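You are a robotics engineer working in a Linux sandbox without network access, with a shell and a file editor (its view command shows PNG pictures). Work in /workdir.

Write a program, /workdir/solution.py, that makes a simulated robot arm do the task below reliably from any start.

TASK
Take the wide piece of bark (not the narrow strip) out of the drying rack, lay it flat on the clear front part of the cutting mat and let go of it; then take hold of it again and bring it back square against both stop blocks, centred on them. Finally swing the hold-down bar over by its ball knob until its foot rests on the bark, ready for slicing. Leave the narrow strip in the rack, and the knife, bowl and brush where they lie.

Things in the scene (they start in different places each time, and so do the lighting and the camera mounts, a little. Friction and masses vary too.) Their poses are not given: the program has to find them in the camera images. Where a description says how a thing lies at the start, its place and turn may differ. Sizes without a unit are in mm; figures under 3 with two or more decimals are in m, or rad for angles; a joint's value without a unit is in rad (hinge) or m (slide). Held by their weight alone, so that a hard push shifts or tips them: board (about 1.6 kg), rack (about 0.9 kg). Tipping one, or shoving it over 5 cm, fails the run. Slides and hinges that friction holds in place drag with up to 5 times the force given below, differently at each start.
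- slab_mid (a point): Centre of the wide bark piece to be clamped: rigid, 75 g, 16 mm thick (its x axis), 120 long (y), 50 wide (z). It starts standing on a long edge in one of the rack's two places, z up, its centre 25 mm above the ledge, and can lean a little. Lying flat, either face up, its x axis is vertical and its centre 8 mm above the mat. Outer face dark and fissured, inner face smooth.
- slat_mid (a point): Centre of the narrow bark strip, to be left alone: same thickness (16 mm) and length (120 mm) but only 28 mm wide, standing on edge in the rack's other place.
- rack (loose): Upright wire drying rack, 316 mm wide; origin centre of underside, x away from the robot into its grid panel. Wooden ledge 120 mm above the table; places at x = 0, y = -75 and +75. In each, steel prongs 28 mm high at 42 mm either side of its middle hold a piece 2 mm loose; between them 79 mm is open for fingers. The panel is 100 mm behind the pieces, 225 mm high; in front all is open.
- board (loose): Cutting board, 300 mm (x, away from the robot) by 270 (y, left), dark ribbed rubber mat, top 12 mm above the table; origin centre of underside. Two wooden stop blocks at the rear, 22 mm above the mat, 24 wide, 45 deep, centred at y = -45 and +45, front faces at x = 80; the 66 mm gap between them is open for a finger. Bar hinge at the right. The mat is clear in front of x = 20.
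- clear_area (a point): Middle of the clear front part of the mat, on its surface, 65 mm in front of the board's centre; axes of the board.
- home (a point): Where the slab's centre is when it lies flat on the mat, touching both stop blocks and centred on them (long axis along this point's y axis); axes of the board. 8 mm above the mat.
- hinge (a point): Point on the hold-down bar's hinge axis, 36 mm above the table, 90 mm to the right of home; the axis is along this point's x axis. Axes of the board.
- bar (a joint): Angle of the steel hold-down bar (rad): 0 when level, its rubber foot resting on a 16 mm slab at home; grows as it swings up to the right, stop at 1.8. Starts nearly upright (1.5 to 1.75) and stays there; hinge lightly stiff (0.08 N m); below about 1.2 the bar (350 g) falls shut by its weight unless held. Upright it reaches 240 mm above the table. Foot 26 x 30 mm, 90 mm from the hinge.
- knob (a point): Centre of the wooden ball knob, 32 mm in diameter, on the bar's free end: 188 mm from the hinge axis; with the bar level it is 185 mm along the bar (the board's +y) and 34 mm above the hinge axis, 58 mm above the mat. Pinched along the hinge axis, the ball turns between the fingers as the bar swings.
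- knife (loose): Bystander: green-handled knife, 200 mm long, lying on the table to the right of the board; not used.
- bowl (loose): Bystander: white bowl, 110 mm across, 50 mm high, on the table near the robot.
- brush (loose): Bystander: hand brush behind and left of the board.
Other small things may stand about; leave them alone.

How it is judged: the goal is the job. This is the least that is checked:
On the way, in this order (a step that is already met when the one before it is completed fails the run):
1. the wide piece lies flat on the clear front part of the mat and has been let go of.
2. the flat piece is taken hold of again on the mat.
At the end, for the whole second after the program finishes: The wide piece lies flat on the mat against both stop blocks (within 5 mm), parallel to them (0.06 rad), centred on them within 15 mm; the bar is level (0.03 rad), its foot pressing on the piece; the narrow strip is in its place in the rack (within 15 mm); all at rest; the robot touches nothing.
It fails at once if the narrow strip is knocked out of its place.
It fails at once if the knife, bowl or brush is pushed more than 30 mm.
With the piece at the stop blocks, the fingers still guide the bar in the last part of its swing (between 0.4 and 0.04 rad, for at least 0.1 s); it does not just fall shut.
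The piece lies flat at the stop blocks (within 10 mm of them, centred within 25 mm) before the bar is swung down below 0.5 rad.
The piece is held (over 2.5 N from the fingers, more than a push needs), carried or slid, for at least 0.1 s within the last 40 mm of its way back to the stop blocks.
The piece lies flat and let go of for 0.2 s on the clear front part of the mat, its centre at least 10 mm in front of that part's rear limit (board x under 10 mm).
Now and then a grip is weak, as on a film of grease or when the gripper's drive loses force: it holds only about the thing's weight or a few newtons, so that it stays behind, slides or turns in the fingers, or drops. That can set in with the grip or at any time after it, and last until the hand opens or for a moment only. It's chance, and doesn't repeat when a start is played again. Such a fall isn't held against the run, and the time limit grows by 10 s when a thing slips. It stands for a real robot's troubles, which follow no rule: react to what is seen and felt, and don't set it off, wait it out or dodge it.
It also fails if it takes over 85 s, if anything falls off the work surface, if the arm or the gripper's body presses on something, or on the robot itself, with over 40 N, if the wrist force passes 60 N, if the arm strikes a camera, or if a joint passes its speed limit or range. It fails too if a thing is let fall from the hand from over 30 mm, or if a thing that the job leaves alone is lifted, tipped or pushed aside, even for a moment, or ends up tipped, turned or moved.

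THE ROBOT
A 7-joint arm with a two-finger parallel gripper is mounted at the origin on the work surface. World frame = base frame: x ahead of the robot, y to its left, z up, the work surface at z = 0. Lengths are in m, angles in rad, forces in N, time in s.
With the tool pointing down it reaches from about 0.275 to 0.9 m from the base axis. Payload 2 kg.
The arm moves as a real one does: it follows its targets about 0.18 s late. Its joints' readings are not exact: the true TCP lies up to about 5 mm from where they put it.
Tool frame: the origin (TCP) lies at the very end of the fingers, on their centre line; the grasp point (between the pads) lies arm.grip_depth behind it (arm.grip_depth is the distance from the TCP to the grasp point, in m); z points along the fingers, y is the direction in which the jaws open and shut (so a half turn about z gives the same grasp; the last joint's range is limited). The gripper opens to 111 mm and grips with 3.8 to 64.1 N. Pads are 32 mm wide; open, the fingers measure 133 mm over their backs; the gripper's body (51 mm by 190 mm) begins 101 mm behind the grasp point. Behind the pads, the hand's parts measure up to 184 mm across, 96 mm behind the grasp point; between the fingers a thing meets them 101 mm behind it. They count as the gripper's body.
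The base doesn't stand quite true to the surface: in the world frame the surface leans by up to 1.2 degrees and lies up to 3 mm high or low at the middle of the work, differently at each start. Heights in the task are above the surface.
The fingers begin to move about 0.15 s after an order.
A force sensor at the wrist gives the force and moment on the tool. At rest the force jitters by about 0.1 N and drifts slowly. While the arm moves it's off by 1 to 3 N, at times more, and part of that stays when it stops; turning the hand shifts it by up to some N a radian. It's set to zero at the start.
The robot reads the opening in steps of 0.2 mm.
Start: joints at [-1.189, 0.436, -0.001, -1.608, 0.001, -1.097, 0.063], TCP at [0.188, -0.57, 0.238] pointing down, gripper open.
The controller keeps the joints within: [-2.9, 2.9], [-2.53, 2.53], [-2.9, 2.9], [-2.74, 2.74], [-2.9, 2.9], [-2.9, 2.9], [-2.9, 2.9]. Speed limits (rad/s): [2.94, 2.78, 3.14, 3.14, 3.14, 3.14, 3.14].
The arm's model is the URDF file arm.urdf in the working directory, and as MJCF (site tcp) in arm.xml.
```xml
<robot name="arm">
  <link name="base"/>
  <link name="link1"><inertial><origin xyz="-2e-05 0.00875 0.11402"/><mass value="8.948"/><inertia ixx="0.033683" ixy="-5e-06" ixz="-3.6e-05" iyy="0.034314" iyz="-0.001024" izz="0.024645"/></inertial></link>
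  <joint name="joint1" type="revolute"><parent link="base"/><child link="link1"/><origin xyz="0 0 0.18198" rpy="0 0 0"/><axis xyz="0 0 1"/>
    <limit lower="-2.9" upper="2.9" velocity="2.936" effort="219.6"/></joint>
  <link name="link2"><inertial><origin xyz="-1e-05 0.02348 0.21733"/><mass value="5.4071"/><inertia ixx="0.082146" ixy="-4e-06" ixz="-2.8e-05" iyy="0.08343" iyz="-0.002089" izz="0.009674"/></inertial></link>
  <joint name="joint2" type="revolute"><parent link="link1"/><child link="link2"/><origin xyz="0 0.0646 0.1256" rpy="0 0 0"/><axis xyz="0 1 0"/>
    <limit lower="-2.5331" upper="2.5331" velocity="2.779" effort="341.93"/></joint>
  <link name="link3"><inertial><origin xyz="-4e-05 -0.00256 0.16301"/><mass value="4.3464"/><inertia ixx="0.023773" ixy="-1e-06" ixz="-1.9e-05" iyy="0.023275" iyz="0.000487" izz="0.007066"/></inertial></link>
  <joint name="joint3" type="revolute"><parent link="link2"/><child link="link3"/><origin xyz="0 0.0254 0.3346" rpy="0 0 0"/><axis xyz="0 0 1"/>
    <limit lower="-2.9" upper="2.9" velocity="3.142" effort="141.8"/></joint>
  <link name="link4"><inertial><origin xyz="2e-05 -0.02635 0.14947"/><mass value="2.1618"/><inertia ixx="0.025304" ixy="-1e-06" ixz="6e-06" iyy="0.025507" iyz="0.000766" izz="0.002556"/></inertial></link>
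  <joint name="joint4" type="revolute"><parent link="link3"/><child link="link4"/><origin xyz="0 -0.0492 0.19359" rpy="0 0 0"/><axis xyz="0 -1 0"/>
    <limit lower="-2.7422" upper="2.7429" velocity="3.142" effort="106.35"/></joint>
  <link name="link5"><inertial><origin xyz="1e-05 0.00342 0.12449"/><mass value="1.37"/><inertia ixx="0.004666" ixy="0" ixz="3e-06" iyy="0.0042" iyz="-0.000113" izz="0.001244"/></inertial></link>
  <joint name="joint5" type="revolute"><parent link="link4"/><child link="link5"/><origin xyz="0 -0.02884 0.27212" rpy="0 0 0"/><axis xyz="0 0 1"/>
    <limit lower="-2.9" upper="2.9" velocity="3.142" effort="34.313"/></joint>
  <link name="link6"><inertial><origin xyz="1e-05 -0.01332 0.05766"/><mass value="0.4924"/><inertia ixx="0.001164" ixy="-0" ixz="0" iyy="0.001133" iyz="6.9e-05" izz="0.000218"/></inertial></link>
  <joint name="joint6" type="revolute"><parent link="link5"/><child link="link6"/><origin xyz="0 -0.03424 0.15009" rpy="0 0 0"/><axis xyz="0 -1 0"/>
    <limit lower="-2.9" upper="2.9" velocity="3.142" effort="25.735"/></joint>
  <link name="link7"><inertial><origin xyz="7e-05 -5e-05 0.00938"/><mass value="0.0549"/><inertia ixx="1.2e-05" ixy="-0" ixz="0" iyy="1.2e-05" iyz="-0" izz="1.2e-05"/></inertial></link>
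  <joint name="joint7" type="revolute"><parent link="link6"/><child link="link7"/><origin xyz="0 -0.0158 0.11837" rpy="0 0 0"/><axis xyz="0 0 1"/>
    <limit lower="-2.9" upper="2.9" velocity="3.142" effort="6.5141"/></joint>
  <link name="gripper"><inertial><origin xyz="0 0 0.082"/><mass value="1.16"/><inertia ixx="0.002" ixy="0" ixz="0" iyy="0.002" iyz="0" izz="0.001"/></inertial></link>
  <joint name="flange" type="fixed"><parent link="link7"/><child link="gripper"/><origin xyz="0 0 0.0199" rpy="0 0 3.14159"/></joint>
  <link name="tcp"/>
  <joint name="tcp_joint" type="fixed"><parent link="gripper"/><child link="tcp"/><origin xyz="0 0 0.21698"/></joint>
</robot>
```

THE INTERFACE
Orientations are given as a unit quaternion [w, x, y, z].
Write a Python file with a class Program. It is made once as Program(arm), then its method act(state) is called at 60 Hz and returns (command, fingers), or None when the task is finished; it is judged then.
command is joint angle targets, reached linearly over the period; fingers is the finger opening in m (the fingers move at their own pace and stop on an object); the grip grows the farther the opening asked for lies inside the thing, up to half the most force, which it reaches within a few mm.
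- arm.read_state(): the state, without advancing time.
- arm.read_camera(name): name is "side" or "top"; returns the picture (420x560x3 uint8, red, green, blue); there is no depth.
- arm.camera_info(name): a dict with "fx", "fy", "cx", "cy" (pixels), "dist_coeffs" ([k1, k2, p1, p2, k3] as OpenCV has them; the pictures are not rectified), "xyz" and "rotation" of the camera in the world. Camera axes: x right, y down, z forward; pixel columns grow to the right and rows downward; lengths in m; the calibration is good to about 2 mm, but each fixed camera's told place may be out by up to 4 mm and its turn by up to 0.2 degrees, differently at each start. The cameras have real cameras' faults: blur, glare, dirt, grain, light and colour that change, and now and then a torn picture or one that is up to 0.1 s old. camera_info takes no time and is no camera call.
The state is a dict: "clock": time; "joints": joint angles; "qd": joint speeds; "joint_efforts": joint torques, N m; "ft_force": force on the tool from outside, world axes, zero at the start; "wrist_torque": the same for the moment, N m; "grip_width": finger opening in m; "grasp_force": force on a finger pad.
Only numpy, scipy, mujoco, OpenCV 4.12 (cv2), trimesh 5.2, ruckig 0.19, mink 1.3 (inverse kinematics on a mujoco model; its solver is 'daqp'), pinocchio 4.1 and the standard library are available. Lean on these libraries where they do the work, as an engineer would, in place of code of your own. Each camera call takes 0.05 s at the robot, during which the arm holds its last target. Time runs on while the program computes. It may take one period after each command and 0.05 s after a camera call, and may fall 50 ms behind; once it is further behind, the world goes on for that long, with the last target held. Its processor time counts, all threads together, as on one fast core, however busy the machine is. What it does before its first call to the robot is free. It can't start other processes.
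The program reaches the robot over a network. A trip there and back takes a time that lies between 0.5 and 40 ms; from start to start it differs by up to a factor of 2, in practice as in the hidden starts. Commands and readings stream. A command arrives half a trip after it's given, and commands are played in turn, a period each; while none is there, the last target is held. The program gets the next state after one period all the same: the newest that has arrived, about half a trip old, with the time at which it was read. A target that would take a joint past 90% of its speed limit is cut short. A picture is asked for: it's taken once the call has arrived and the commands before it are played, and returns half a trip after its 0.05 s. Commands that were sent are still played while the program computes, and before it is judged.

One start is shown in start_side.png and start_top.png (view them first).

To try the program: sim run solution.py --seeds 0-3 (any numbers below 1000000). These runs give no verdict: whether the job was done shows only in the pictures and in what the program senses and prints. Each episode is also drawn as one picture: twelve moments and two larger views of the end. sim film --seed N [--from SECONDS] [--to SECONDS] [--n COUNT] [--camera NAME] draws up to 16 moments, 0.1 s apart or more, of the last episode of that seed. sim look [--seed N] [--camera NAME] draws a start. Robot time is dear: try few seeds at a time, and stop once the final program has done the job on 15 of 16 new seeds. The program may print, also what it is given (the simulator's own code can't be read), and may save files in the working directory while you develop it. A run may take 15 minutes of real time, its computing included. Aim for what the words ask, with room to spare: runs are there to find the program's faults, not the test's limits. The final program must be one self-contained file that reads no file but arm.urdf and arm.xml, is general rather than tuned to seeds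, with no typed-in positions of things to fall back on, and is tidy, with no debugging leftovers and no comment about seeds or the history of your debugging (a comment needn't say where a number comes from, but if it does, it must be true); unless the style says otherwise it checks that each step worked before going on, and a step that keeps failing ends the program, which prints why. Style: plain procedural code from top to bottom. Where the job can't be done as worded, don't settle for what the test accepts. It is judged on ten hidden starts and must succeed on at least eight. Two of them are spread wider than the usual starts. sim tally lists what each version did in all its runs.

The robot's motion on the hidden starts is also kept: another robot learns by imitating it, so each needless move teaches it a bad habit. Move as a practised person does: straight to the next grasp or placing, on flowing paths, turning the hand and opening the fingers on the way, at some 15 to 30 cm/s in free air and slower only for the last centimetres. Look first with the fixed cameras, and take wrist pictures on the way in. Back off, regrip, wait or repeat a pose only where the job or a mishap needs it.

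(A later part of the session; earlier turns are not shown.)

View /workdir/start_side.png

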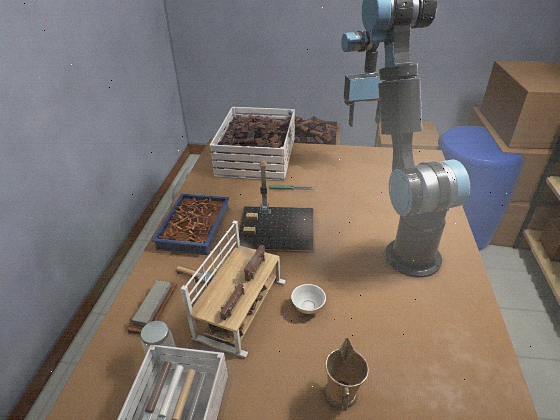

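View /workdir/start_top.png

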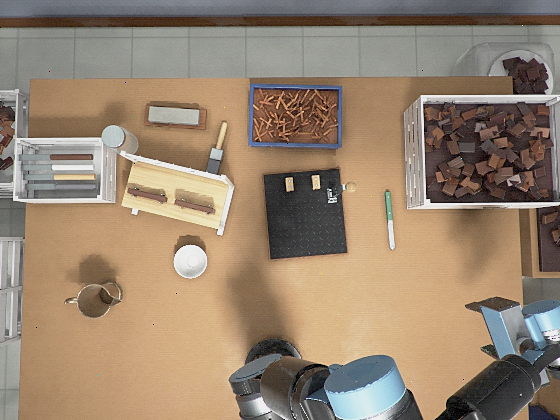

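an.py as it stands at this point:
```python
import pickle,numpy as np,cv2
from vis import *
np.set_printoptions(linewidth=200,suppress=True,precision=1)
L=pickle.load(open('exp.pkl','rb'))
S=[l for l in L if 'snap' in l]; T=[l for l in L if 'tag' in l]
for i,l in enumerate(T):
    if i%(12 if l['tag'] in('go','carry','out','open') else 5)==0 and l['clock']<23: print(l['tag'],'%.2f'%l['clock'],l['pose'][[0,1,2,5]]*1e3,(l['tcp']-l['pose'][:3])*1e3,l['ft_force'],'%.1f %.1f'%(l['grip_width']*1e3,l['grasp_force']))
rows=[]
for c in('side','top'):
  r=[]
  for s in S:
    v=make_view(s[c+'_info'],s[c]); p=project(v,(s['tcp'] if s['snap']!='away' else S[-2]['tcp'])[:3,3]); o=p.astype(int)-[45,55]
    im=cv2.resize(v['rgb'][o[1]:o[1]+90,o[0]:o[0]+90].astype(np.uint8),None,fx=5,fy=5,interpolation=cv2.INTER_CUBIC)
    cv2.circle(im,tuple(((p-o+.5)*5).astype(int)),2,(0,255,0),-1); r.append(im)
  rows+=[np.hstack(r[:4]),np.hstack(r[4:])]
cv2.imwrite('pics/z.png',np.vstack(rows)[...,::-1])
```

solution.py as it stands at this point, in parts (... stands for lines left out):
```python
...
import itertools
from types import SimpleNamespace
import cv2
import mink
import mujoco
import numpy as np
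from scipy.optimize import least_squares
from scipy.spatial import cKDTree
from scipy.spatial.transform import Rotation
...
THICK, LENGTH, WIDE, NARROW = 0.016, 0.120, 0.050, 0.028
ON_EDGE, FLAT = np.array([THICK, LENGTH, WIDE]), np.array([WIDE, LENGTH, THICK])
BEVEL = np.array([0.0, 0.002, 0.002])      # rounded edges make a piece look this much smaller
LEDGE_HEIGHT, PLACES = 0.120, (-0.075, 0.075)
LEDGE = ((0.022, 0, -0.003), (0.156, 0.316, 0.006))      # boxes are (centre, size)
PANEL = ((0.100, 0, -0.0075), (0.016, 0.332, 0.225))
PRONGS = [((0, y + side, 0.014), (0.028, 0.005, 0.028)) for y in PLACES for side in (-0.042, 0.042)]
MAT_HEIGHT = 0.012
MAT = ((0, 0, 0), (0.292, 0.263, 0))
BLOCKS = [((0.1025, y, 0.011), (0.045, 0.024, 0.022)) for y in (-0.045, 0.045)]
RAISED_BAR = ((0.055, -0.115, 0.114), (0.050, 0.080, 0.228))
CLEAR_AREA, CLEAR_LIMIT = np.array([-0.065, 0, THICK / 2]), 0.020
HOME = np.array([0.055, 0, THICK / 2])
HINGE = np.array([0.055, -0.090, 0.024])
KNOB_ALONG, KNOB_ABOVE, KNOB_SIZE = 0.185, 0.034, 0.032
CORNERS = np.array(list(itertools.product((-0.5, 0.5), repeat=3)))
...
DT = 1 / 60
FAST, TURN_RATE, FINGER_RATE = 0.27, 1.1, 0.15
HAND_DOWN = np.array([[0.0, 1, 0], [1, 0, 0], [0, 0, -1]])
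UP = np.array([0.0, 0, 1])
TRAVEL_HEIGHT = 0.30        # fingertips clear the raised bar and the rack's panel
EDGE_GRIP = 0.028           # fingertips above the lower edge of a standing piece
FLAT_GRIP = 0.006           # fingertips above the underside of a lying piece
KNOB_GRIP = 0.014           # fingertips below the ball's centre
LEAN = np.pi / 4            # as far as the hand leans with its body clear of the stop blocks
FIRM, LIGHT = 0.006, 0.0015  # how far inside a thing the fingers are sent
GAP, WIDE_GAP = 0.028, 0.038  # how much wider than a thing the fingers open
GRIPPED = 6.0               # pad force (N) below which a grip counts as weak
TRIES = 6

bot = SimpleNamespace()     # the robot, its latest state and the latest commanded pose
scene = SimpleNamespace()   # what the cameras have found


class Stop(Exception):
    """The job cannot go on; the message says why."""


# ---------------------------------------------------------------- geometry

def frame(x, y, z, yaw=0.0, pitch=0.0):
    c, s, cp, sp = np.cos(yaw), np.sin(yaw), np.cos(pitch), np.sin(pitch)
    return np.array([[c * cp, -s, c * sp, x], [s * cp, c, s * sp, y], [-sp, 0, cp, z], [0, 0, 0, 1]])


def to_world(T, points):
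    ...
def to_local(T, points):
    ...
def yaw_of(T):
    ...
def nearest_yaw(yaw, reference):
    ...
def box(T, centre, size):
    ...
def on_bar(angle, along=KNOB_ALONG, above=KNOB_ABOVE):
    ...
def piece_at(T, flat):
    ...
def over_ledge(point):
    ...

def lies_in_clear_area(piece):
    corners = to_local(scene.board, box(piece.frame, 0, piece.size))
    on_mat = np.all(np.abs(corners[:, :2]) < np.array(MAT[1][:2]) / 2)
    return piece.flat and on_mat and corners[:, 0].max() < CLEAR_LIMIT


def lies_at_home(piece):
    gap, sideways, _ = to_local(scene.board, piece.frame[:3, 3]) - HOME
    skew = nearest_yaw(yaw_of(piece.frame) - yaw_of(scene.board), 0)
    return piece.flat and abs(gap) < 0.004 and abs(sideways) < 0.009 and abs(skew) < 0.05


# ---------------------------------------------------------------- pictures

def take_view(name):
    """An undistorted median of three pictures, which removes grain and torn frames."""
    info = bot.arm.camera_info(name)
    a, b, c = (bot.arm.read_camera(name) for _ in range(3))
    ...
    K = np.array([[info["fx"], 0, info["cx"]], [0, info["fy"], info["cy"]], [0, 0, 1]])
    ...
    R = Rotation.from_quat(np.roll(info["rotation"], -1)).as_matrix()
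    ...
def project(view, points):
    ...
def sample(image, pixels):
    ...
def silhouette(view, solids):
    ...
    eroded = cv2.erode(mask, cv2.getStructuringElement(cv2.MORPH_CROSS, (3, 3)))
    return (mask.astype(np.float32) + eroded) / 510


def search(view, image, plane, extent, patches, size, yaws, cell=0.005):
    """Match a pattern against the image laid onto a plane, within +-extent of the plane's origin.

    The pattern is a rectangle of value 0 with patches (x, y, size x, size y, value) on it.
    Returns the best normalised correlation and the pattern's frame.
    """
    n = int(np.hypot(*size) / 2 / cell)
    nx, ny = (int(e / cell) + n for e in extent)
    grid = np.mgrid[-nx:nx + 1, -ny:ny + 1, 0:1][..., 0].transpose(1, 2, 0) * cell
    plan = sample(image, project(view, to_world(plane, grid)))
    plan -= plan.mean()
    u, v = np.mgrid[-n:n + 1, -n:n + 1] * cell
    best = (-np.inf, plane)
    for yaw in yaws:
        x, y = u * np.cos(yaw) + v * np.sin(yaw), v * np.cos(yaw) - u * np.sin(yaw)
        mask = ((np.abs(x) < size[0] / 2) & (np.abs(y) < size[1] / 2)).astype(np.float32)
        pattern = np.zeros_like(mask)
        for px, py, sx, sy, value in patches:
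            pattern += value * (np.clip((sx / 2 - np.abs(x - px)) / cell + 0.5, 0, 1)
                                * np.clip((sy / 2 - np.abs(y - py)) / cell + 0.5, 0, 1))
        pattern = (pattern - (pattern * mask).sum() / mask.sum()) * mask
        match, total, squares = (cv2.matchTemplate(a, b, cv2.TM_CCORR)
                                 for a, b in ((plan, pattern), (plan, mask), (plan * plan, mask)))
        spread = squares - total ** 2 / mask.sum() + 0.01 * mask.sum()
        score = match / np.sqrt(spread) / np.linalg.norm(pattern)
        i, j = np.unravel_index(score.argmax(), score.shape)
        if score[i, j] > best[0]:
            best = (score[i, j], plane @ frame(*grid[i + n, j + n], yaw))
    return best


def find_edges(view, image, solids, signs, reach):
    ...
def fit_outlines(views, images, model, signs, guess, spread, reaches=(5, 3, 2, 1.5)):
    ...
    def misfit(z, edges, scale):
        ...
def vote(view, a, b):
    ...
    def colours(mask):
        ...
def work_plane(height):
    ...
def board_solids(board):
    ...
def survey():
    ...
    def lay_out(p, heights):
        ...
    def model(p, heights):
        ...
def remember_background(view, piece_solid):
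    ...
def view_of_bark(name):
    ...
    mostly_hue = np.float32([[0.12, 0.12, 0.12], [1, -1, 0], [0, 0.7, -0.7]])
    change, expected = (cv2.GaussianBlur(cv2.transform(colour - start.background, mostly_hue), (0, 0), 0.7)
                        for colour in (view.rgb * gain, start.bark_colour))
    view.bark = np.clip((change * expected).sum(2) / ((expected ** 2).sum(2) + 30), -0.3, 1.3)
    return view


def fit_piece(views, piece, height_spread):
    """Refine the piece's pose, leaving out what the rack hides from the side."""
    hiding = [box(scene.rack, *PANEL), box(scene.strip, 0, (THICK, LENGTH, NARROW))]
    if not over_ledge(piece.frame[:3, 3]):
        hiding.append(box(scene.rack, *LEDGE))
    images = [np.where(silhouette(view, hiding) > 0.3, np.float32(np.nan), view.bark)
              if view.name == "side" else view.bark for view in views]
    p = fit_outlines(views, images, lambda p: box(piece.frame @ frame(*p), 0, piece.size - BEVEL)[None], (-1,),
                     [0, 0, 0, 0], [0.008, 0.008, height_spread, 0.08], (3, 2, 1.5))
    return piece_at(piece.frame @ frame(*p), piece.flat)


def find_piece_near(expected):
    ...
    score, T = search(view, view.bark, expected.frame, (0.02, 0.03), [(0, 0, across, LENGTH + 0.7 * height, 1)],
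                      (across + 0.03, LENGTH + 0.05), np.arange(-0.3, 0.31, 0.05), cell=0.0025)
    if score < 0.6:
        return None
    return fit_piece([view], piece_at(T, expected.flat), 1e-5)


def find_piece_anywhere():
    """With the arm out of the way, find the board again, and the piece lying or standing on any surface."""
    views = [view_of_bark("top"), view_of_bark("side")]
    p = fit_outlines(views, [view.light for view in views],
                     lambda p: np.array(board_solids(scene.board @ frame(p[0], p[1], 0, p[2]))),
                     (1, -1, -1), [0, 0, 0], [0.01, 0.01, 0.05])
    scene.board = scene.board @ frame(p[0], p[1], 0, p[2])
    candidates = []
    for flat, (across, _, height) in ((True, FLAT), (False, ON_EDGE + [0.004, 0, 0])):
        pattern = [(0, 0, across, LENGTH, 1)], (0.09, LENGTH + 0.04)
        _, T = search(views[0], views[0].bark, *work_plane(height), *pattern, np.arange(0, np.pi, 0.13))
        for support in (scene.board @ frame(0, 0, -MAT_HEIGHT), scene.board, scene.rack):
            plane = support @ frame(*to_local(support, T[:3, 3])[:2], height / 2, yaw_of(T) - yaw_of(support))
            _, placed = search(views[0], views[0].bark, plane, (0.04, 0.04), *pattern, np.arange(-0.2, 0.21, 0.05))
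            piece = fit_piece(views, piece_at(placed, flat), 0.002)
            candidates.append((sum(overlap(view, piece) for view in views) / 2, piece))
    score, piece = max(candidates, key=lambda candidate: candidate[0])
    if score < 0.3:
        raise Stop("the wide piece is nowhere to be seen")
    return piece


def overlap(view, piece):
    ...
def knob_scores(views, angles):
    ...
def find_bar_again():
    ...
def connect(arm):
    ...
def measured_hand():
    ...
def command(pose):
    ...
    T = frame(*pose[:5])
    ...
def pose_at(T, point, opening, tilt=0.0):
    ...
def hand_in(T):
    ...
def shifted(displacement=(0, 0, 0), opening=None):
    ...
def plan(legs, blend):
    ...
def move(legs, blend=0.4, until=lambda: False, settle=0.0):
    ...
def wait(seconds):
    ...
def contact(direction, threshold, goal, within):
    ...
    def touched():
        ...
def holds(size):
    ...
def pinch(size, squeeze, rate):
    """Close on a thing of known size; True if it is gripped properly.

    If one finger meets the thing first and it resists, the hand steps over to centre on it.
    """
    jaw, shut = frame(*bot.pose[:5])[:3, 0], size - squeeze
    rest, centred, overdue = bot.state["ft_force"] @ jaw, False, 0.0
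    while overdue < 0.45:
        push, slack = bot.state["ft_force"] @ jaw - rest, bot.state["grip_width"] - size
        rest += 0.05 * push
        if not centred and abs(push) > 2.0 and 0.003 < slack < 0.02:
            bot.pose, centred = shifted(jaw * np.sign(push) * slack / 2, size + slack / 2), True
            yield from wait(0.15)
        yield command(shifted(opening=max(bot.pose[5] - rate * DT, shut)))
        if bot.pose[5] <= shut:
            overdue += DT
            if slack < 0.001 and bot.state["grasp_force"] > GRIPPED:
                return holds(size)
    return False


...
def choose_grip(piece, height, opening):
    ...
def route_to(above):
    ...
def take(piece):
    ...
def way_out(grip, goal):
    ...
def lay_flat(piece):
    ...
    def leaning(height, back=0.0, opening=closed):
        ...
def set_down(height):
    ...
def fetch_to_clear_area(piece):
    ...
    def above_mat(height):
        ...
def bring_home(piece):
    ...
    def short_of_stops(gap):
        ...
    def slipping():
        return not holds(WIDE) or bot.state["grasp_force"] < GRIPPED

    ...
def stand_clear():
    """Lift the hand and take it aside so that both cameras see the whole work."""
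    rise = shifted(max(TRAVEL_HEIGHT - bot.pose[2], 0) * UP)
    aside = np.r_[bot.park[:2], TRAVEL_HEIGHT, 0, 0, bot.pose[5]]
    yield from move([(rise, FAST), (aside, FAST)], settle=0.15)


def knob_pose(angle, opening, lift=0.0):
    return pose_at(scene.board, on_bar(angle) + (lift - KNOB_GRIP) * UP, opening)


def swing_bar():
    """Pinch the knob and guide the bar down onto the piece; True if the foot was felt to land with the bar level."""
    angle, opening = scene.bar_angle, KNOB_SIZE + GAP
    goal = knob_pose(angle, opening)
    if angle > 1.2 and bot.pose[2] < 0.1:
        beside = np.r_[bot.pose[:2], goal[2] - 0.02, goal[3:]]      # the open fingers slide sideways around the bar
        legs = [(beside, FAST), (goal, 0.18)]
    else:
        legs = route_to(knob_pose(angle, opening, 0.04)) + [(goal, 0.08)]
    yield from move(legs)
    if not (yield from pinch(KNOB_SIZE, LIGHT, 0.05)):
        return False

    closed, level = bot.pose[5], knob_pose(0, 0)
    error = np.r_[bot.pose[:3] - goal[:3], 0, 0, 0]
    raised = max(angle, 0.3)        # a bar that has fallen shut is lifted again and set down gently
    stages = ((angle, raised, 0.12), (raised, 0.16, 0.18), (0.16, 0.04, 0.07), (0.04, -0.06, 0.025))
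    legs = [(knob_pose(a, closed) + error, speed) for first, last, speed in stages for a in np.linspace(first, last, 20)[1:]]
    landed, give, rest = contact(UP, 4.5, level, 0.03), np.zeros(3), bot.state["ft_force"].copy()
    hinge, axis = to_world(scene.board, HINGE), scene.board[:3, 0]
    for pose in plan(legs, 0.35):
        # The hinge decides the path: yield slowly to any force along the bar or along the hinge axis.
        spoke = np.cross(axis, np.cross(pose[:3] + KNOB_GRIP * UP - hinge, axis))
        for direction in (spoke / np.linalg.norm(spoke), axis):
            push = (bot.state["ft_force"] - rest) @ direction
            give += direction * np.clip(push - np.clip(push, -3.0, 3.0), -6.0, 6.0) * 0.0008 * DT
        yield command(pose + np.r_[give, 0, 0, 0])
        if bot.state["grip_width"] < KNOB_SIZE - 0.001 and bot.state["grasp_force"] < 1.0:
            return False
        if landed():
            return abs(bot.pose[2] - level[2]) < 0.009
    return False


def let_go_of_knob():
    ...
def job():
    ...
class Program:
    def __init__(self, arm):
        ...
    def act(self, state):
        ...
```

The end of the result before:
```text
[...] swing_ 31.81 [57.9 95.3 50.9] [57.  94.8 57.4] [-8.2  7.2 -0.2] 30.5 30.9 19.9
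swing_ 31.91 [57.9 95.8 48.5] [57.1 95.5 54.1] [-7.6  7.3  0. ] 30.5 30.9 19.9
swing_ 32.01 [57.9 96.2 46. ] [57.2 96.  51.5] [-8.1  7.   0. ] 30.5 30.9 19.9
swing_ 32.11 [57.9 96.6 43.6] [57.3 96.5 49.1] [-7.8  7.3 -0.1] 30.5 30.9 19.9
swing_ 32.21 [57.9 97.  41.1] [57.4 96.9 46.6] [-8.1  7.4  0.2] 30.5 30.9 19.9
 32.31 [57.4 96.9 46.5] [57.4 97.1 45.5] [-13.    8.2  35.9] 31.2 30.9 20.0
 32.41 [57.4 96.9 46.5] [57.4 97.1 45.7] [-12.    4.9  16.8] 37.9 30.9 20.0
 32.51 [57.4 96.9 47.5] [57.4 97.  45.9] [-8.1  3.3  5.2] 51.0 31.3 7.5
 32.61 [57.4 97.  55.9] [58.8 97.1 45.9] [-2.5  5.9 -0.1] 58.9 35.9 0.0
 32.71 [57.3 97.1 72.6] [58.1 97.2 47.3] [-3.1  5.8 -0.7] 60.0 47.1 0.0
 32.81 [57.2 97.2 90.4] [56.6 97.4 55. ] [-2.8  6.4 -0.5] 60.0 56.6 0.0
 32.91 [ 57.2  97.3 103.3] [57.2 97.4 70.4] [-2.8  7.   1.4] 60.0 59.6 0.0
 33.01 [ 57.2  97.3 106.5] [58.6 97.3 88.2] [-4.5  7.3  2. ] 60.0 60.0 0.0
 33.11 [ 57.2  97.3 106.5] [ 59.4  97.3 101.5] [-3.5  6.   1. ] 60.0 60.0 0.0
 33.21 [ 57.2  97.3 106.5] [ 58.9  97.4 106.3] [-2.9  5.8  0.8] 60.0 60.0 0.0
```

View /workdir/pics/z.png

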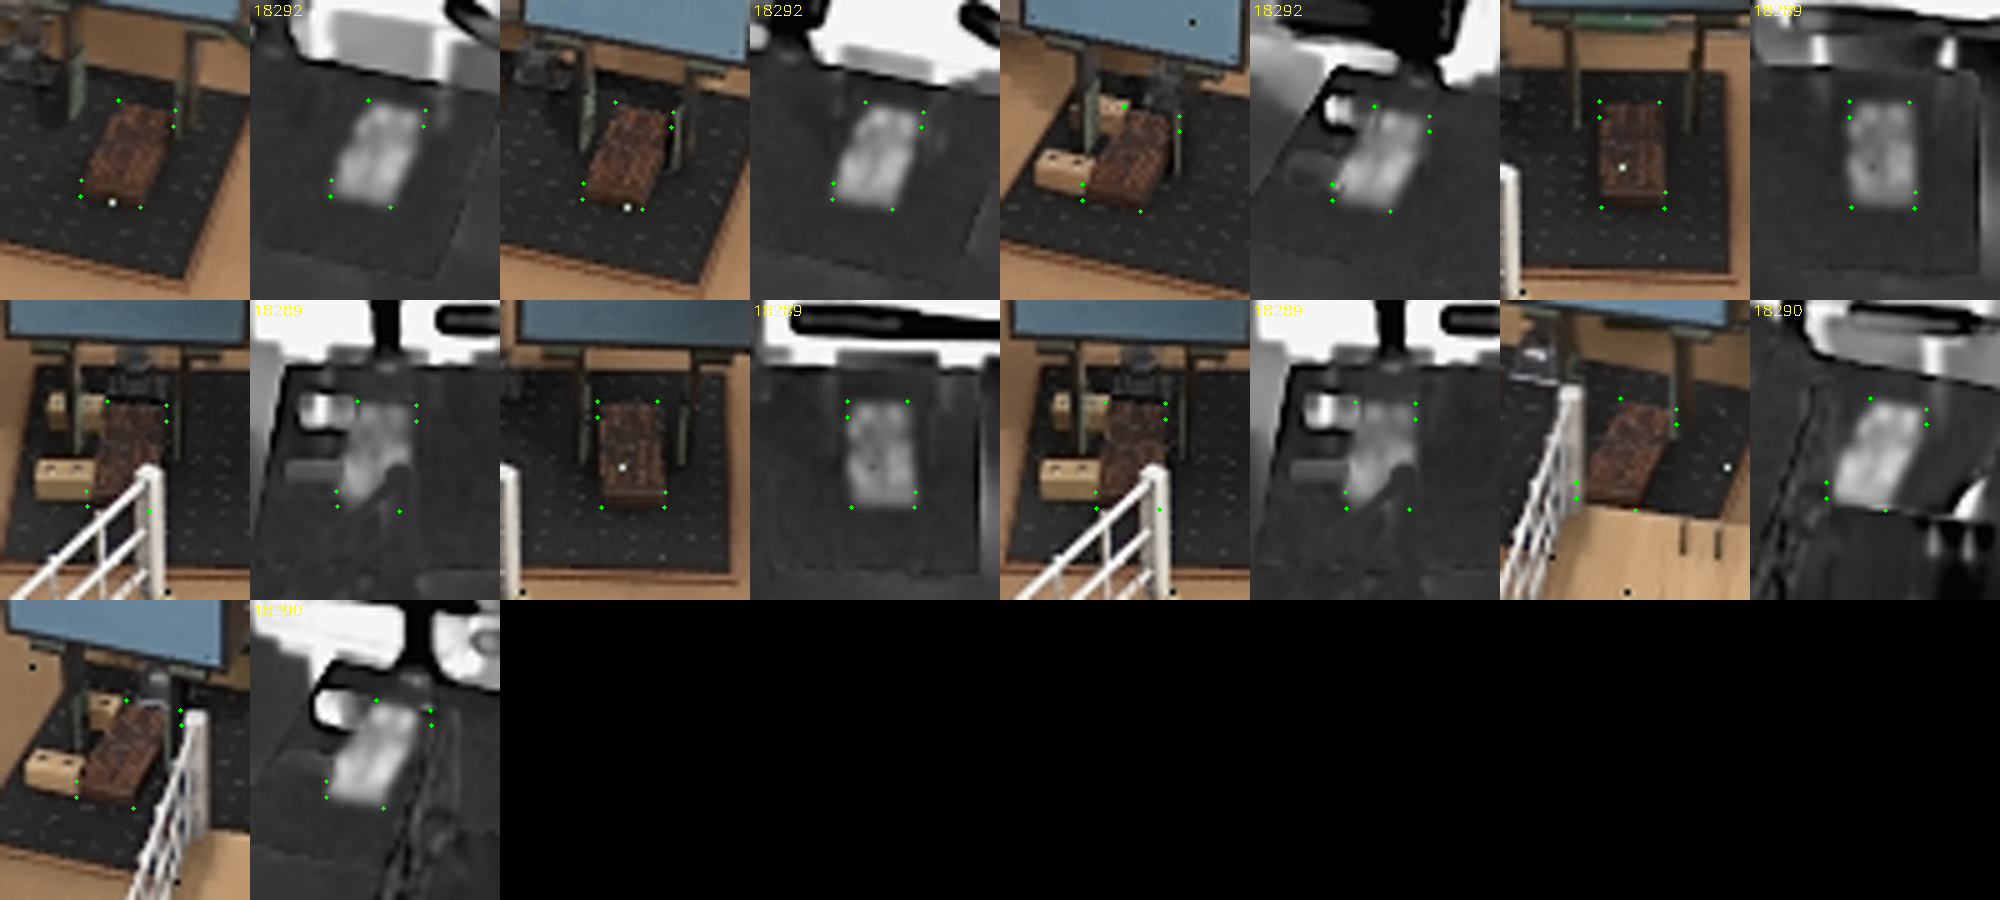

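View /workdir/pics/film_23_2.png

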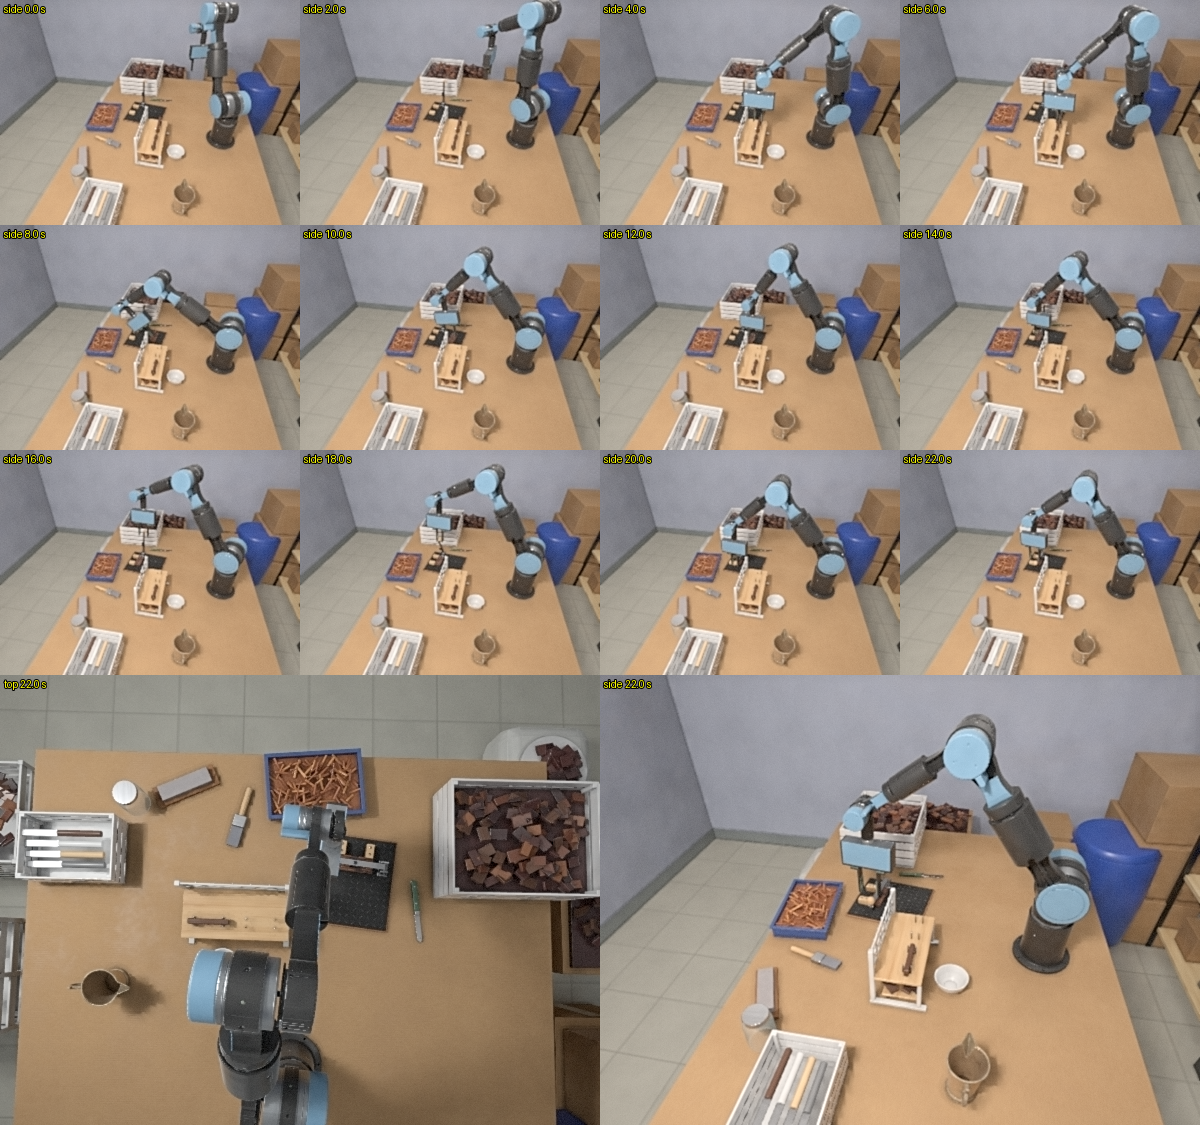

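```bash
cd /workdir; cat > ed.py <<'E'
s=open('solution.py').read()
def rep(a,b):
    global s
    assert s.count(a)==1,(s.count(a),a)
    s=s.replace(a,b)
def between(a,b,new):
    global s
    i=s.index(a); j=s.index(b,i); s=s[:i]+new+s[j:]
def save(): open('solution.py','w').write(s)
E
python - <<'E'
from ed import *
between('def lies_at_home(','# -----------','''def lined_up_with_stops(piece, gap):
    """Whether the piece lies across the stop blocks, centred on them, at most gap in front of them."""
    ahead, sideways, _ = to_local(scene.board, piece.frame[:3, 3]) - HOME
    skew = nearest_yaw(yaw_of(piece.frame) - yaw_of(scene.board), 0)
    return piece.flat and -gap < ahead < 0.012 and abs(sideways) < 0.011 and abs(skew) < 0.12


''')
rep('''    The pattern is a rectangle of value 0 with patches (x, y, size x, size y, value) on it.
''','''    The pattern is a rectangle of value 0 with patches (x, y, size x, size y, value) on it.
    Hidden pixels (NaN) are left out.
''')
rep('''    plan -= plan.mean()
''','''    seen = np.isfinite(plan).astype(np.float32)
    plan = np.nan_to_num(plan - np.nansum(plan) / (seen.sum() + 1))
''')
between("        pattern = (pattern - (pattern * mask)","        i, j = np.unravel",'''        count, sum_a, sum_b, sum_aa, sum_bb, sum_ab = (
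            cv2.matchTemplate(a, b * mask, cv2.TM_CCORR) for a, b in
            ((seen, 1), (plan, 1), (seen, pattern), (plan ** 2, 1), (seen, pattern ** 2), (plan, pattern)))
        count, floor = count + 1, 0.01 * mask.sum()
        score = (sum_ab - sum_a * sum_b / count) / np.sqrt((sum_aa - sum_a ** 2 / count + floor)
                                                           * (sum_bb - sum_b ** 2 / count + floor))
''')
between('def fit_piece(','def find_piece_anywhere','''def visible_bark(view, piece):
    """The view's bark map with NaN wherever something fixed may stand in front of the piece or border it."""
    hiding = [box(scene.board, centre, np.add(size, 0.004)) for centre, size in BLOCKS]
    if view.name == "side":
        hiding += [box(scene.rack, *PANEL), box(scene.strip, 0, (THICK, LENGTH, NARROW))]
        if not over_ledge(piece.frame[:3, 3]):
            hiding.append(box(scene.rack, *LEDGE))
    return np.where(silhouette(view, hiding) > 0.3, np.float32(np.nan), view.bark)


def fit_piece(views, piece, height_spread):
    p = fit_outlines(views, [visible_bark(view, piece) for view in views],
                     lambda p: box(piece.frame @ frame(*p), 0, piece.size - BEVEL)[None], (-1,),
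                     [0, 0, 0, 0], [0.008, 0.008, height_spread, 0.08], (3, 2, 1.5))
    return piece_at(piece.frame @ frame(*p), piece.flat)


def find_piece_near(expected):
    """Look from the side, under the hand, for the piece about where it should be; None if it is not seen there."""
    view = view_of_bark("side")
    across, _, height = expected.size
    score, T = search(view, visible_bark(view, expected), expected.frame, (0.02, 0.03),
                      [(0, 0, across, LENGTH + 0.7 * height, 1)], (across + 0.03, LENGTH + 0.05),
                      np.arange(-0.24, 0.25, 0.06), cell=0.003)
    if score < 0.6:
        return None
    return fit_piece([view], piece_at(T, expected.flat), 1e-5)


''')
rep("FIRM, LIGHT = 0.006, 0.0015 ","FIRM, LIGHT = 0.006, 0.001  ")
rep("TRIES = 6\n","ASIDE = np.array([0.20, -0.34, TRAVEL_HEIGHT, -0.5, 0.0])      # the arm is out of both cameras' way\nTRIES = 6\n")
rep("    aside = np.r_[bot.park[:2], TRAVEL_HEIGHT, 0, 0, bot.pose[5]]\n    yield from move([(rise, FAST), (aside, FAST)]","    yield from move([(rise, FAST), (np.r_[ASIDE, bot.pose[5]], FAST)]")
rep("if not centred and abs(push) > 2.0 and 0.003 < slack < 0.02:","if not centred and abs(push) > 2.0 and bot.state[\"grasp_force\"] > 0.5 and 0.003 < slack < 0.025:")
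rep("np.sign(push) * slack / 2,","np.sign(push) * 0.4 * slack,")
rep('''bot.state["grasp_force"] < GRIPPED''','''bot.state["grasp_force"] < GRIPPED / 2''')
between('def swing_bar(','class Program','''def swing_bar(angle):
    """Pinch the knob and guide the bar down from an angle.

    Returns whether the fingers stayed on the knob into the last part of the swing,
    and whether the foot was felt to land with the bar level.
    """
    opening = KNOB_SIZE + GAP
    goal = knob_pose(angle, opening - 0.008)
    if bot.pose[2] < 0.1:       # from the piece, the open fingers rise along either side of the bar
        beside = pose_at(scene.board, HOME + [0, -0.025, 0.14], opening)
        legs = [(shifted(0.03 * UP), 0.2), (beside, FAST), (goal, 0.2)]
    else:
        legs = route_to(knob_pose(angle, opening, 0.04)) + [(goal, 0.08)]
    yield from move(legs, settle=0.05)
    rest = bot.state["ft_force"].copy()
    if not (yield from pinch(KNOB_SIZE, LIGHT, 0.04)):
        return False, False

    closed, level, give = bot.pose[5], knob_pose(0, 0), np.zeros(3)
    centring = np.r_[bot.pose[:3] - goal[:3], 0, 0, 0]
    raised = max(angle, 0.3)        # a bar that has fallen shut is lifted again and set down gently
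    stages = ((angle, raised, 0.12), (raised, 0.18, 0.18), (0.18, 0.035, 0.07), (0.035, -0.06, 0.016))
    legs = [(knob_pose(a, closed) + centring, speed)
            for first, last, speed in stages for a in np.linspace(first, last, 20)[1:]]
    hinge, axis = to_world(scene.board, HINGE) + bot.offset, scene.board[:3, 0]
    landed, highest, guided, empty = contact(UP, 4.5, level, 0.03), 0.0, False, 0
    for pose in plan(legs, 0.35):
        # The hinge decides the path: yield slowly to any force along the bar or along the hinge axis.
        spoke = np.cross(axis, np.cross(pose[:3] + KNOB_GRIP * UP - hinge, axis))
        for direction in (spoke / np.linalg.norm(spoke), axis):
            push = (bot.state["ft_force"] - rest) @ direction
            give += direction * np.clip(push - np.clip(push, -3.0, 3.0), -8.0, 8.0) * 0.0012 * DT
        yield command(pose + np.r_[give, 0, 0, 0])
        empty = empty + 1 if bot.state["grasp_force"] < 0.3 else 0
        if empty > 3:
            break
        height = measured_hand()[2, 3] - level[2]
        highest = max(highest, height)
        guided = height < 0.025 and highest > 0.04
        if guided and landed():
            return True, abs(height) < 0.006
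        landed()
    return guided, False


def job():
    piece = survey()
    yield bot.state["joints"], bot.state["grip_width"]
    hand = measured_hand()
    bot.target.update(bot.state["joints"])
    bot.pose = np.r_[hand[:3, 3], np.arctan2(hand[1, 1], hand[0, 1]), 0, bot.state["grip_width"]]

    # The piece. After every step the cameras find it again, and how it lies decides the next step.
    laid = False
    for _ in range(TRIES + 2):
        scene.stops_felt = False
        if not piece.flat:
            expected = yield from lay_flat(piece)
        elif lies_in_clear_area(piece) or laid and lined_up_with_stops(piece, 0.15):
            laid = True
            expected = yield from bring_home(piece)
        else:
            expected = yield from fetch_to_clear_area(piece)
        if bot.pose[5] < piece.size[0]:
            print("The grip on the piece failed; looking for the piece.")
            yield from move([(shifted(opening=piece.size[0] + GAP), FAST)], 0.1, settle=0.3)
        just_laid = expected.flat and not piece.flat
        piece = find_piece_near(expected)
        if piece is None:
            yield from stand_clear()
            piece = find_piece_anywhere()
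        elif just_laid:
            miss = to_local(piece.frame, expected.frame[:3, 3])[0]
            bot.offset = bot.offset + scene.board[:3, 0] * np.clip(0.7 * miss, -0.007, 0.007)
        if scene.stops_felt and lined_up_with_stops(piece, 0.005):
            break
    else:
        raise Stop("the wide piece could not be brought to the stop blocks")

    # The bar.
    angle = scene.bar_angle
    for _ in range(TRIES):
        guided, level = yield from swing_bar(angle)
        yield from move([(shifted(opening=KNOB_SIZE + GAP), 0.1), (shifted(0.06 * UP, KNOB_SIZE + GAP), 0.18)],
                        0.3, settle=0.2)
        if not level:
            print("The bar was not felt to land; looking for the knob.")
            yield from stand_clear()
            angle = find_bar_again()
            level = abs(angle) < 0.06
        if guided and level:
            print("Done: the wide piece is clamped at the stop blocks.")
            return
    raise Stop("the bar could not be guided down onto the piece")


''')
rep('''        if guided and landed():
            return True, abs(height) < 0.006
        landed()
''','''        if landed() and guided:
            return True, abs(height) < 0.006
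''')
rep('''    on_mat = np.all(np.abs(corners[:, :2]) < np.array(MAT[1][:2]) / 2)
    return piece.flat and on_mat and corners[:, 0].max() < CLEAR_LIMIT''','''    on_mat = corners[:, 0].min() > -MAT[1][0] / 2 and np.abs(corners[:, 1]).max() < 0.10
    return piece.flat and on_mat and corners[:, 0].max() < CLEAR_LIMIT''')
save()
E
cat solution.py hooks.py > dev.py; sim run dev.py --seeds 3-10 | grep -v -e 'set_down False' -e ' take ' -e drawn
```

```text
seed 3: ran (22.92 s, 0.33 s of it while the program computed)
  peaks (forces smoothed over 0.04 s; joint_speed as a share of its limit): {'wrist_N': 18.23, 'joint_speed': 0.46}
  printed:
    0.00 survey ([0.85, 0.62], 'rack', array([ -0.1, -73.2,  25. ]), array([597.2, 274.6]), -0.04, 'board', array([ 481. , -149.1]), 0.02, 'bar 1.52')
    5.92 pinch True [122.4 348.1 136. ] off [0. 0. 0.] Fmax [0.7 0.5 0.6] w 16.0 g 32.0
    9.31   contact lay_flat miss -4.2
    11.18 lay_flat True [-65.   0.  38.] off [ 0.   0.  -2.9] Fmax [4.6 4.  4.3] w 82.7 g 0.0
    11.18 find_piece_near (0.87, (True, array([-63.7,  -1.3,   8. ]), 0.004))
    12.86 pinch True [-63.8  -1.3   6. ] off [-0.9 -0.  -2.9] Fmax [0.9 0.5 0.9] w 49.7 g 32.1
    14.36   contact bring_home miss 0.6
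    15.28 bring_home True [55.  -0.1  6.5] off [-1.5 -0.  -2.9] Fmax [ 4.   2.1 10.6] w 74.7 g 0.0
    15.28 find_piece_near (0.86, (True, array([58. , -0.6,  8. ]), 0.018))
    17.77 pinch True [  55.  -114.2  196.5] off [-1.5 -0.  -2.9] Fmax [2.6 1.  0.9] w 31.3 g 6.8
    20.57   contact swing_bar miss -0.3
    20.57 swing_bar True [54.6 96.9 43.6] off [-1.5 -0.  -2.9] Fmax [ 4.8  5.8 10.7] w 31.3 g 10.3
    Done: the wide piece is clamped at the stop blocks.
    logs/21694.pkl
seed 4: ran (22.75 s, 0.36 s of it while the program computed)
  peaks (forces smoothed over 0.04 s; joint_speed as a share of its limit): {'wrist_N': 17.76, 'joint_speed': 0.45}
  printed:
    0.00 survey ([0.8, 0.61], 'rack', array([  0.7, -74.3,  25. ]), array([508.6, 231.4]), 0.12, 'board', array([ 517.8, -179.6]), 0.14, 'bar 1.73')
    5.68 pinch True [ 45.6 334.5 136. ] off [0. 0. 0.] Fmax [0.5 0.4 0.4] w 16.0 g 31.8
    8.57   contact lay_flat miss 3.2
    10.43 lay_flat True [-65.  -0.  38.] off [0.  0.  2.2] Fmax [12.3  6.1 13.9] w 82.7 g 0.0
    10.43 find_piece_near (0.81, (True, array([-64.6, -14.7,   8. ]), 0.026))
    12.16 pinch True [-64.6 -14.8   6. ] off [0.  0.  2.2] Fmax [0.9 0.3 0.4] w 49.9 g 31.9
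    13.66   contact bring_home miss 0.8
    14.57 bring_home True [55.  -0.5  6.5] off [-0.8 -0.1  2.3] Fmax [4.1 2.6 1.8] w 74.7 g 0.0
    14.57 find_piece_near (0.8, (True, array([54.5,  2.8,  8. ]), 0.013))
    17.48 pinch True [  58.  -152.2  187.5] off [-0.8 -0.1  2.3] Fmax [5.  2.3 2.7] w 31.5 g 6.2
    20.40   contact swing_bar miss -0.8
    20.40 swing_bar True [57.4 95.1 43.2] off [-0.8 -0.1  2.3] Fmax [5.5 4.6 4.8] w 31.3 g 10.5
    Done: the wide piece is clamped at the stop blocks.
    logs/21695.pkl
seed 5: ran (26.94 s, 0.34 s of it while the program computed)
  peaks (forces smoothed over 0.04 s; joint_speed as a share of its limit): {'wrist_N': 16.56, 'joint_speed': 0.5}
  printed:
    0.00 survey ([0.89, 0.73], 'rack', array([ 0.2, 74.4, 25. ]), array([595.3, 258.2]), 0.12, 'board', array([ 591.6, -127.1]), -0.07, 'bar 1.51')
    6.31 pinch True [-35.5 459.5 136. ] off [0. 0. 0.] Fmax [0.6 0.4 0.8] w 16.0 g 32.1
    6.94 lay_flat True [-36.2 451.7 187.1] off [0. 0. 0.] Fmax [3.6 5.4 3. ] w 10.8 g 0.0
    The grip on the piece failed; looking for the piece.
    7.58 find_piece_near (0.69, (False, array([-35.5, 457.8, 133. ]), 0.179))
    9.57 pinch True [-35.5 457.8 136. ] off [0. 0. 0.] Fmax [0.5 0.6 0.5] w 16.0 g 32.1
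    13.03   contact lay_flat miss -0.6
    14.90 lay_flat True [-65.   0.  38.] off [ 0.   0.  -0.4] Fmax [ 7.8  2.6 12.1] w 82.7 g 0.0
    14.90 find_piece_near (0.87, (True, array([-63.8,   0.6,   8. ]), 0.014))
    16.58 pinch True [-63.8   0.5   6. ] off [-0.9  0.1 -0.4] Fmax [0.3 0.2 0.4] w 49.7 g 32.1
    18.10   contact bring_home miss -0.1
    19.03 bring_home True [55.   0.   6.5] off [-0.7  0.  -0.4] Fmax [3.9 1.5 2.8] w 74.7 g 0.0
    19.03 find_piece_near (0.86, (True, array([60.8,  1. ,  8. ]), 0.038))
    21.84 pinch True [  56.7 -112.7  196.7] off [-0.7  0.  -0.4] Fmax [5.  1.4 8.1] w 31.3 g 7.5
    24.54   contact swing_bar miss 1.8
    24.54 swing_bar True [55.4 95.6 45.8] off [-0.7  0.  -0.4] Fmax [ 6.6  4.2 13. ] w 31.3 g 10.4
    Done: the wide piece is clamped at the stop blocks.
    logs/21697.pkl
seed 6: ran (24.53 s, 0.47 s of it while the program computed)
  peaks (forces smoothed over 0.04 s; joint_speed as a share of its limit): {'wrist_N': 18.73, 'joint_speed': 0.47}
  printed:
    0.00 survey ([0.83, 0.64], 'rack', array([ 0.2, 71.6, 25. ]), array([417.9, 311.1]), 0.44, 'board', array([ 522.7, -185.1]), -0.04, 'bar 1.75')
    6.46 pinch True [-155.9  556.3  136. ] off [0. 0. 0.] Fmax [0.6 0.6 0.4] w 16.0 g 13.5
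    10.19   contact lay_flat miss 0.5
    12.06 lay_flat True [-65.   0.  38.] off [0.  0.  0.4] Fmax [ 5.6  7.2 17.7] w 82.1 g 0.0
    12.06 find_piece_near (0.83, (True, array([-60.6,  -5.9,   8. ]), 0.004))
    13.78 pinch True [-60.6  -5.9   6. ] off [-3.   0.1  0.4] Fmax [0.2 1.  2. ] w 49.9 g 32.0
    15.28   contact bring_home miss 0.1
    16.22 bring_home True [55.  -0.3  6.5] off [-3.2  0.1  0.4] Fmax [3.9 2.  2.1] w 74.1 g 0.0
    16.22 find_piece_near (0.8, (True, array([56.1,  0.1,  8. ]), -0.015))
    19.23 pinch True [  56.8 -157.1  185.7] off [-3.2  0.1  0.4] Fmax [4.8 3.3 3.4] w 31.5 g 6.4
    22.18   contact swing_bar miss -0.5
    22.18 swing_bar True [56.1 95.9 43.5] off [-3.2  0.1  0.4] Fmax [5.  5.9 5.1] w 31.3 g 10.4
    Done: the wide piece is clamped at the stop blocks.
    logs/21696.pkl
seed 7: ran (23.37 s, 0.54 s of it while the program computed)
  peaks (forces smoothed over 0.04 s; joint_speed as a share of its limit): {'wrist_N': 16.73, 'joint_speed': 0.47}
  printed:
    0.00 survey ([0.86, 0.63], 'rack', array([ 0. , 74.3, 25. ]), array([565. , 159.9]), -0.17, 'board', array([ 496.3, -196.3]), -0.08, 'bar 1.57')
    6.22 pinch True [ 46.3 436.3 136. ] off [0. 0. 0.] Fmax [0.6 0.5 0.8] w 16.0 g 32.1
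    9.68   contact lay_flat miss -1.0
    11.55 lay_flat True [-65.  -0.  38.] off [ 0.   0.  -0.7] Fmax [ 5.5  3.3 15.2] w 82.7 g 0.0
    11.55 find_piece_near (0.82, (True, array([-61. ,  -8.8,   8. ]), 0.009))
    13.26 pinch True [-61.   -8.9   6. ] off [-2.7  0.2 -0.7] Fmax [1.2 0.4 1.3] w 49.7 g 32.1
    14.76   contact bring_home miss 0.2
    15.68 bring_home True [55.  -0.3  6.5] off [-3.   0.2 -0.7] Fmax [3.7 1.1 3. ] w 74.7 g 0.0
    15.68 find_piece_near (0.77, (True, array([59.9,  6.4,  8. ]), 0.05))
    18.23 pinch True [  55.  -124.6  194.9] off [-3.   0.2 -0.7] Fmax [4.1 2.3 2.6] w 31.3 g 6.9
    21.02   contact swing_bar miss 0.3
    21.02 swing_bar True [55.1 96.5 44.3] off [-3.   0.2 -0.7] Fmax [4.2 4.7 5.7] w 31.3 g 10.3
    Done: the wide piece is clamped at the stop blocks.
    logs/23373.pkl
seed 8: ran (23.78 s, 0.33 s of it while the program computed)
  peaks (forces smoothed over 0.04 s; joint_speed as a share of its limit): {'wrist_N': 17.23, 'joint_speed': 0.47}
  printed:
    0.00 survey ([0.85, 0.76], 'rack', array([ 0.2, 72.3, 25. ]), array([501.1, 243.5]), -0.23, 'board', array([ 545.6, -115. ]), 0.08, 'bar 1.73')
    6.22 pinch True [  7.9 429.8 136. ] off [0. 0. 0.] Fmax [0.6 0.3 0.9] w 16.0 g 12.2
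    9.56   contact lay_flat miss 1.3
    11.43 lay_flat True [-65.   0.  38.] off [0.  0.  0.9] Fmax [12.1  8.3 12.2] w 82.1 g 0.0
    11.43 find_piece_near (0.86, (True, array([-68. ,  -5.5,   8. ]), 0.009))
    13.15 pinch True [-68.   -5.5   6. ] off [2.1 0.2 0.9] Fmax [1.  0.8 2.1] w 49.7 g 32.1
    14.60   contact bring_home miss 2.3
    15.52 bring_home True [55.  -0.3  6.5] off [-0.2 -0.   0.9] Fmax [4.3 1.8 2.6] w 74.1 g 0.0
    15.52 find_piece_near (0.65, (True, array([55.4,  0.8,  8. ]), -0.01))
    18.52 pinch True [  56.5 -152.9  187.3] off [-0.2 -0.   0.9] Fmax [4.1 2.4 3.3] w 31.3 g 7.3
    21.43   contact swing_bar miss -0.5
    21.43 swing_bar True [55.6 95.3 43.5] off [-0.2 -0.   0.9] Fmax [5.7 5.3 5.2] w 31.3 g 10.4
    Done: the wide piece is clamped at the stop blocks.
    logs/23575.pkl
seed 9: ran (22.97 s, 0.35 s of it while the program computed)
  peaks (forces smoothed over 0.04 s; joint_speed as a share of its limit): {'wrist_N': 16.79, 'joint_speed': 0.46}
  printed:
    0.00 survey ([0.86, 0.66], 'rack', array([ -0.4, -72.4,  25. ]), array([575.6, 286.1]), -0.49, 'board', array([ 488.4, -111.3]), 0.09, 'bar 1.68')
    5.95 pinch True [ 80.6 327.3 136. ] off [0. 0. 0.] Fmax [3.1 2.1 4.3] w 16.0 g 32.1
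    8.88   contact lay_flat miss 2.2
    10.75 lay_flat True [-65.   0.  38.] off [0.  0.  1.5] Fmax [ 6.9  5.  17. ] w 82.7 g 0.0
    10.75 find_piece_near (0.86, (True, array([-61. ,  -6.6,   8. ]), 0.037))
    12.46 pinch True [-60.9  -6.6   6. ] off [-2.6 -0.2  1.5] Fmax [0.7 0.2 0.3] w 49.7 g 32.1
    13.88   contact bring_home miss 1.9
    14.79 bring_home True [55.  -0.1  6.5] off [-4.5 -0.4  1.6] Fmax [3.7 1.6 2.2] w 74.7 g 0.0
    14.79 find_piece_near (0.85, (True, array([57.3,  3.4,  8. ]), 0.011))
    17.72 pinch True [  57.  -143.6  190.3] off [-4.5 -0.4  1.6] Fmax [3.8 2.3 2.9] w 31.3 g 6.6
    20.62   contact swing_bar miss -0.2
    20.62 swing_bar True [56.5 96.  43.8] off [-4.5 -0.4  1.6] Fmax [4.5 6.4 7.7] w 31.3 g 10.4
    Done: the wide piece is clamped at the stop blocks.
    logs/23736.pkl
seed 10: ran (22.48 s, 0.27 s of it while the program computed)
  peaks (forces smoothed over 0.04 s; joint_speed as a share of its limit): {'wrist_N': 16.36, 'joint_speed': 0.48}
  printed:
    0.00 survey ([0.85, 0.69], 'rack', array([  0.4, -76.2,  25. ]), array([475. , 270.3]), 0.1, 'board', array([ 511.5, -119.3]), -0.04, 'bar 1.66')
    5.67 pinch True [-41.3 313.7 136. ] off [0. 0. 0.] Fmax [0.8 0.8 0.5] w 16.0 g 31.9
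    8.47   contact lay_flat miss 2.3
    10.33 lay_flat True [-65.  -0.  38.] off [0.  0.  1.6] Fmax [10.1  3.7 15.7] w 82.7 g 0.0
    10.33 find_piece_near (0.81, (True, array([-62. ,  -4.2,   8. ]), 0.027))
    12.02 pinch True [-62.   -4.2   6. ] off [-2.   0.1  1.6] Fmax [0.4 0.4 0.3] w 50.1 g 31.8
    13.50   contact bring_home miss 0.5
    14.42 bring_home True [55.  -0.2  6.5] off [-2.5  0.1  1.6] Fmax [3.4 1.5 2. ] w 74.7 g 0.0
    14.42 find_piece_near (0.8, (True, array([57.5, -2.5,  8. ]), 0.033))
    17.28 pinch True [  58.  -140.7  191.2] off [-2.5  0.1  1.6] Fmax [3.6 1.7 3.1] w 31.5 g 6.2
    20.13   contact swing_bar miss -0.7
    20.13 swing_bar True [57.7 95.3 43.3] off [-2.5  0.1  1.6] Fmax [4.5 4.8 6.5] w 31.3 g 10.4
    Done: the wide piece is clamped at the stop blocks.
    logs/23838.pkl
8 run
```

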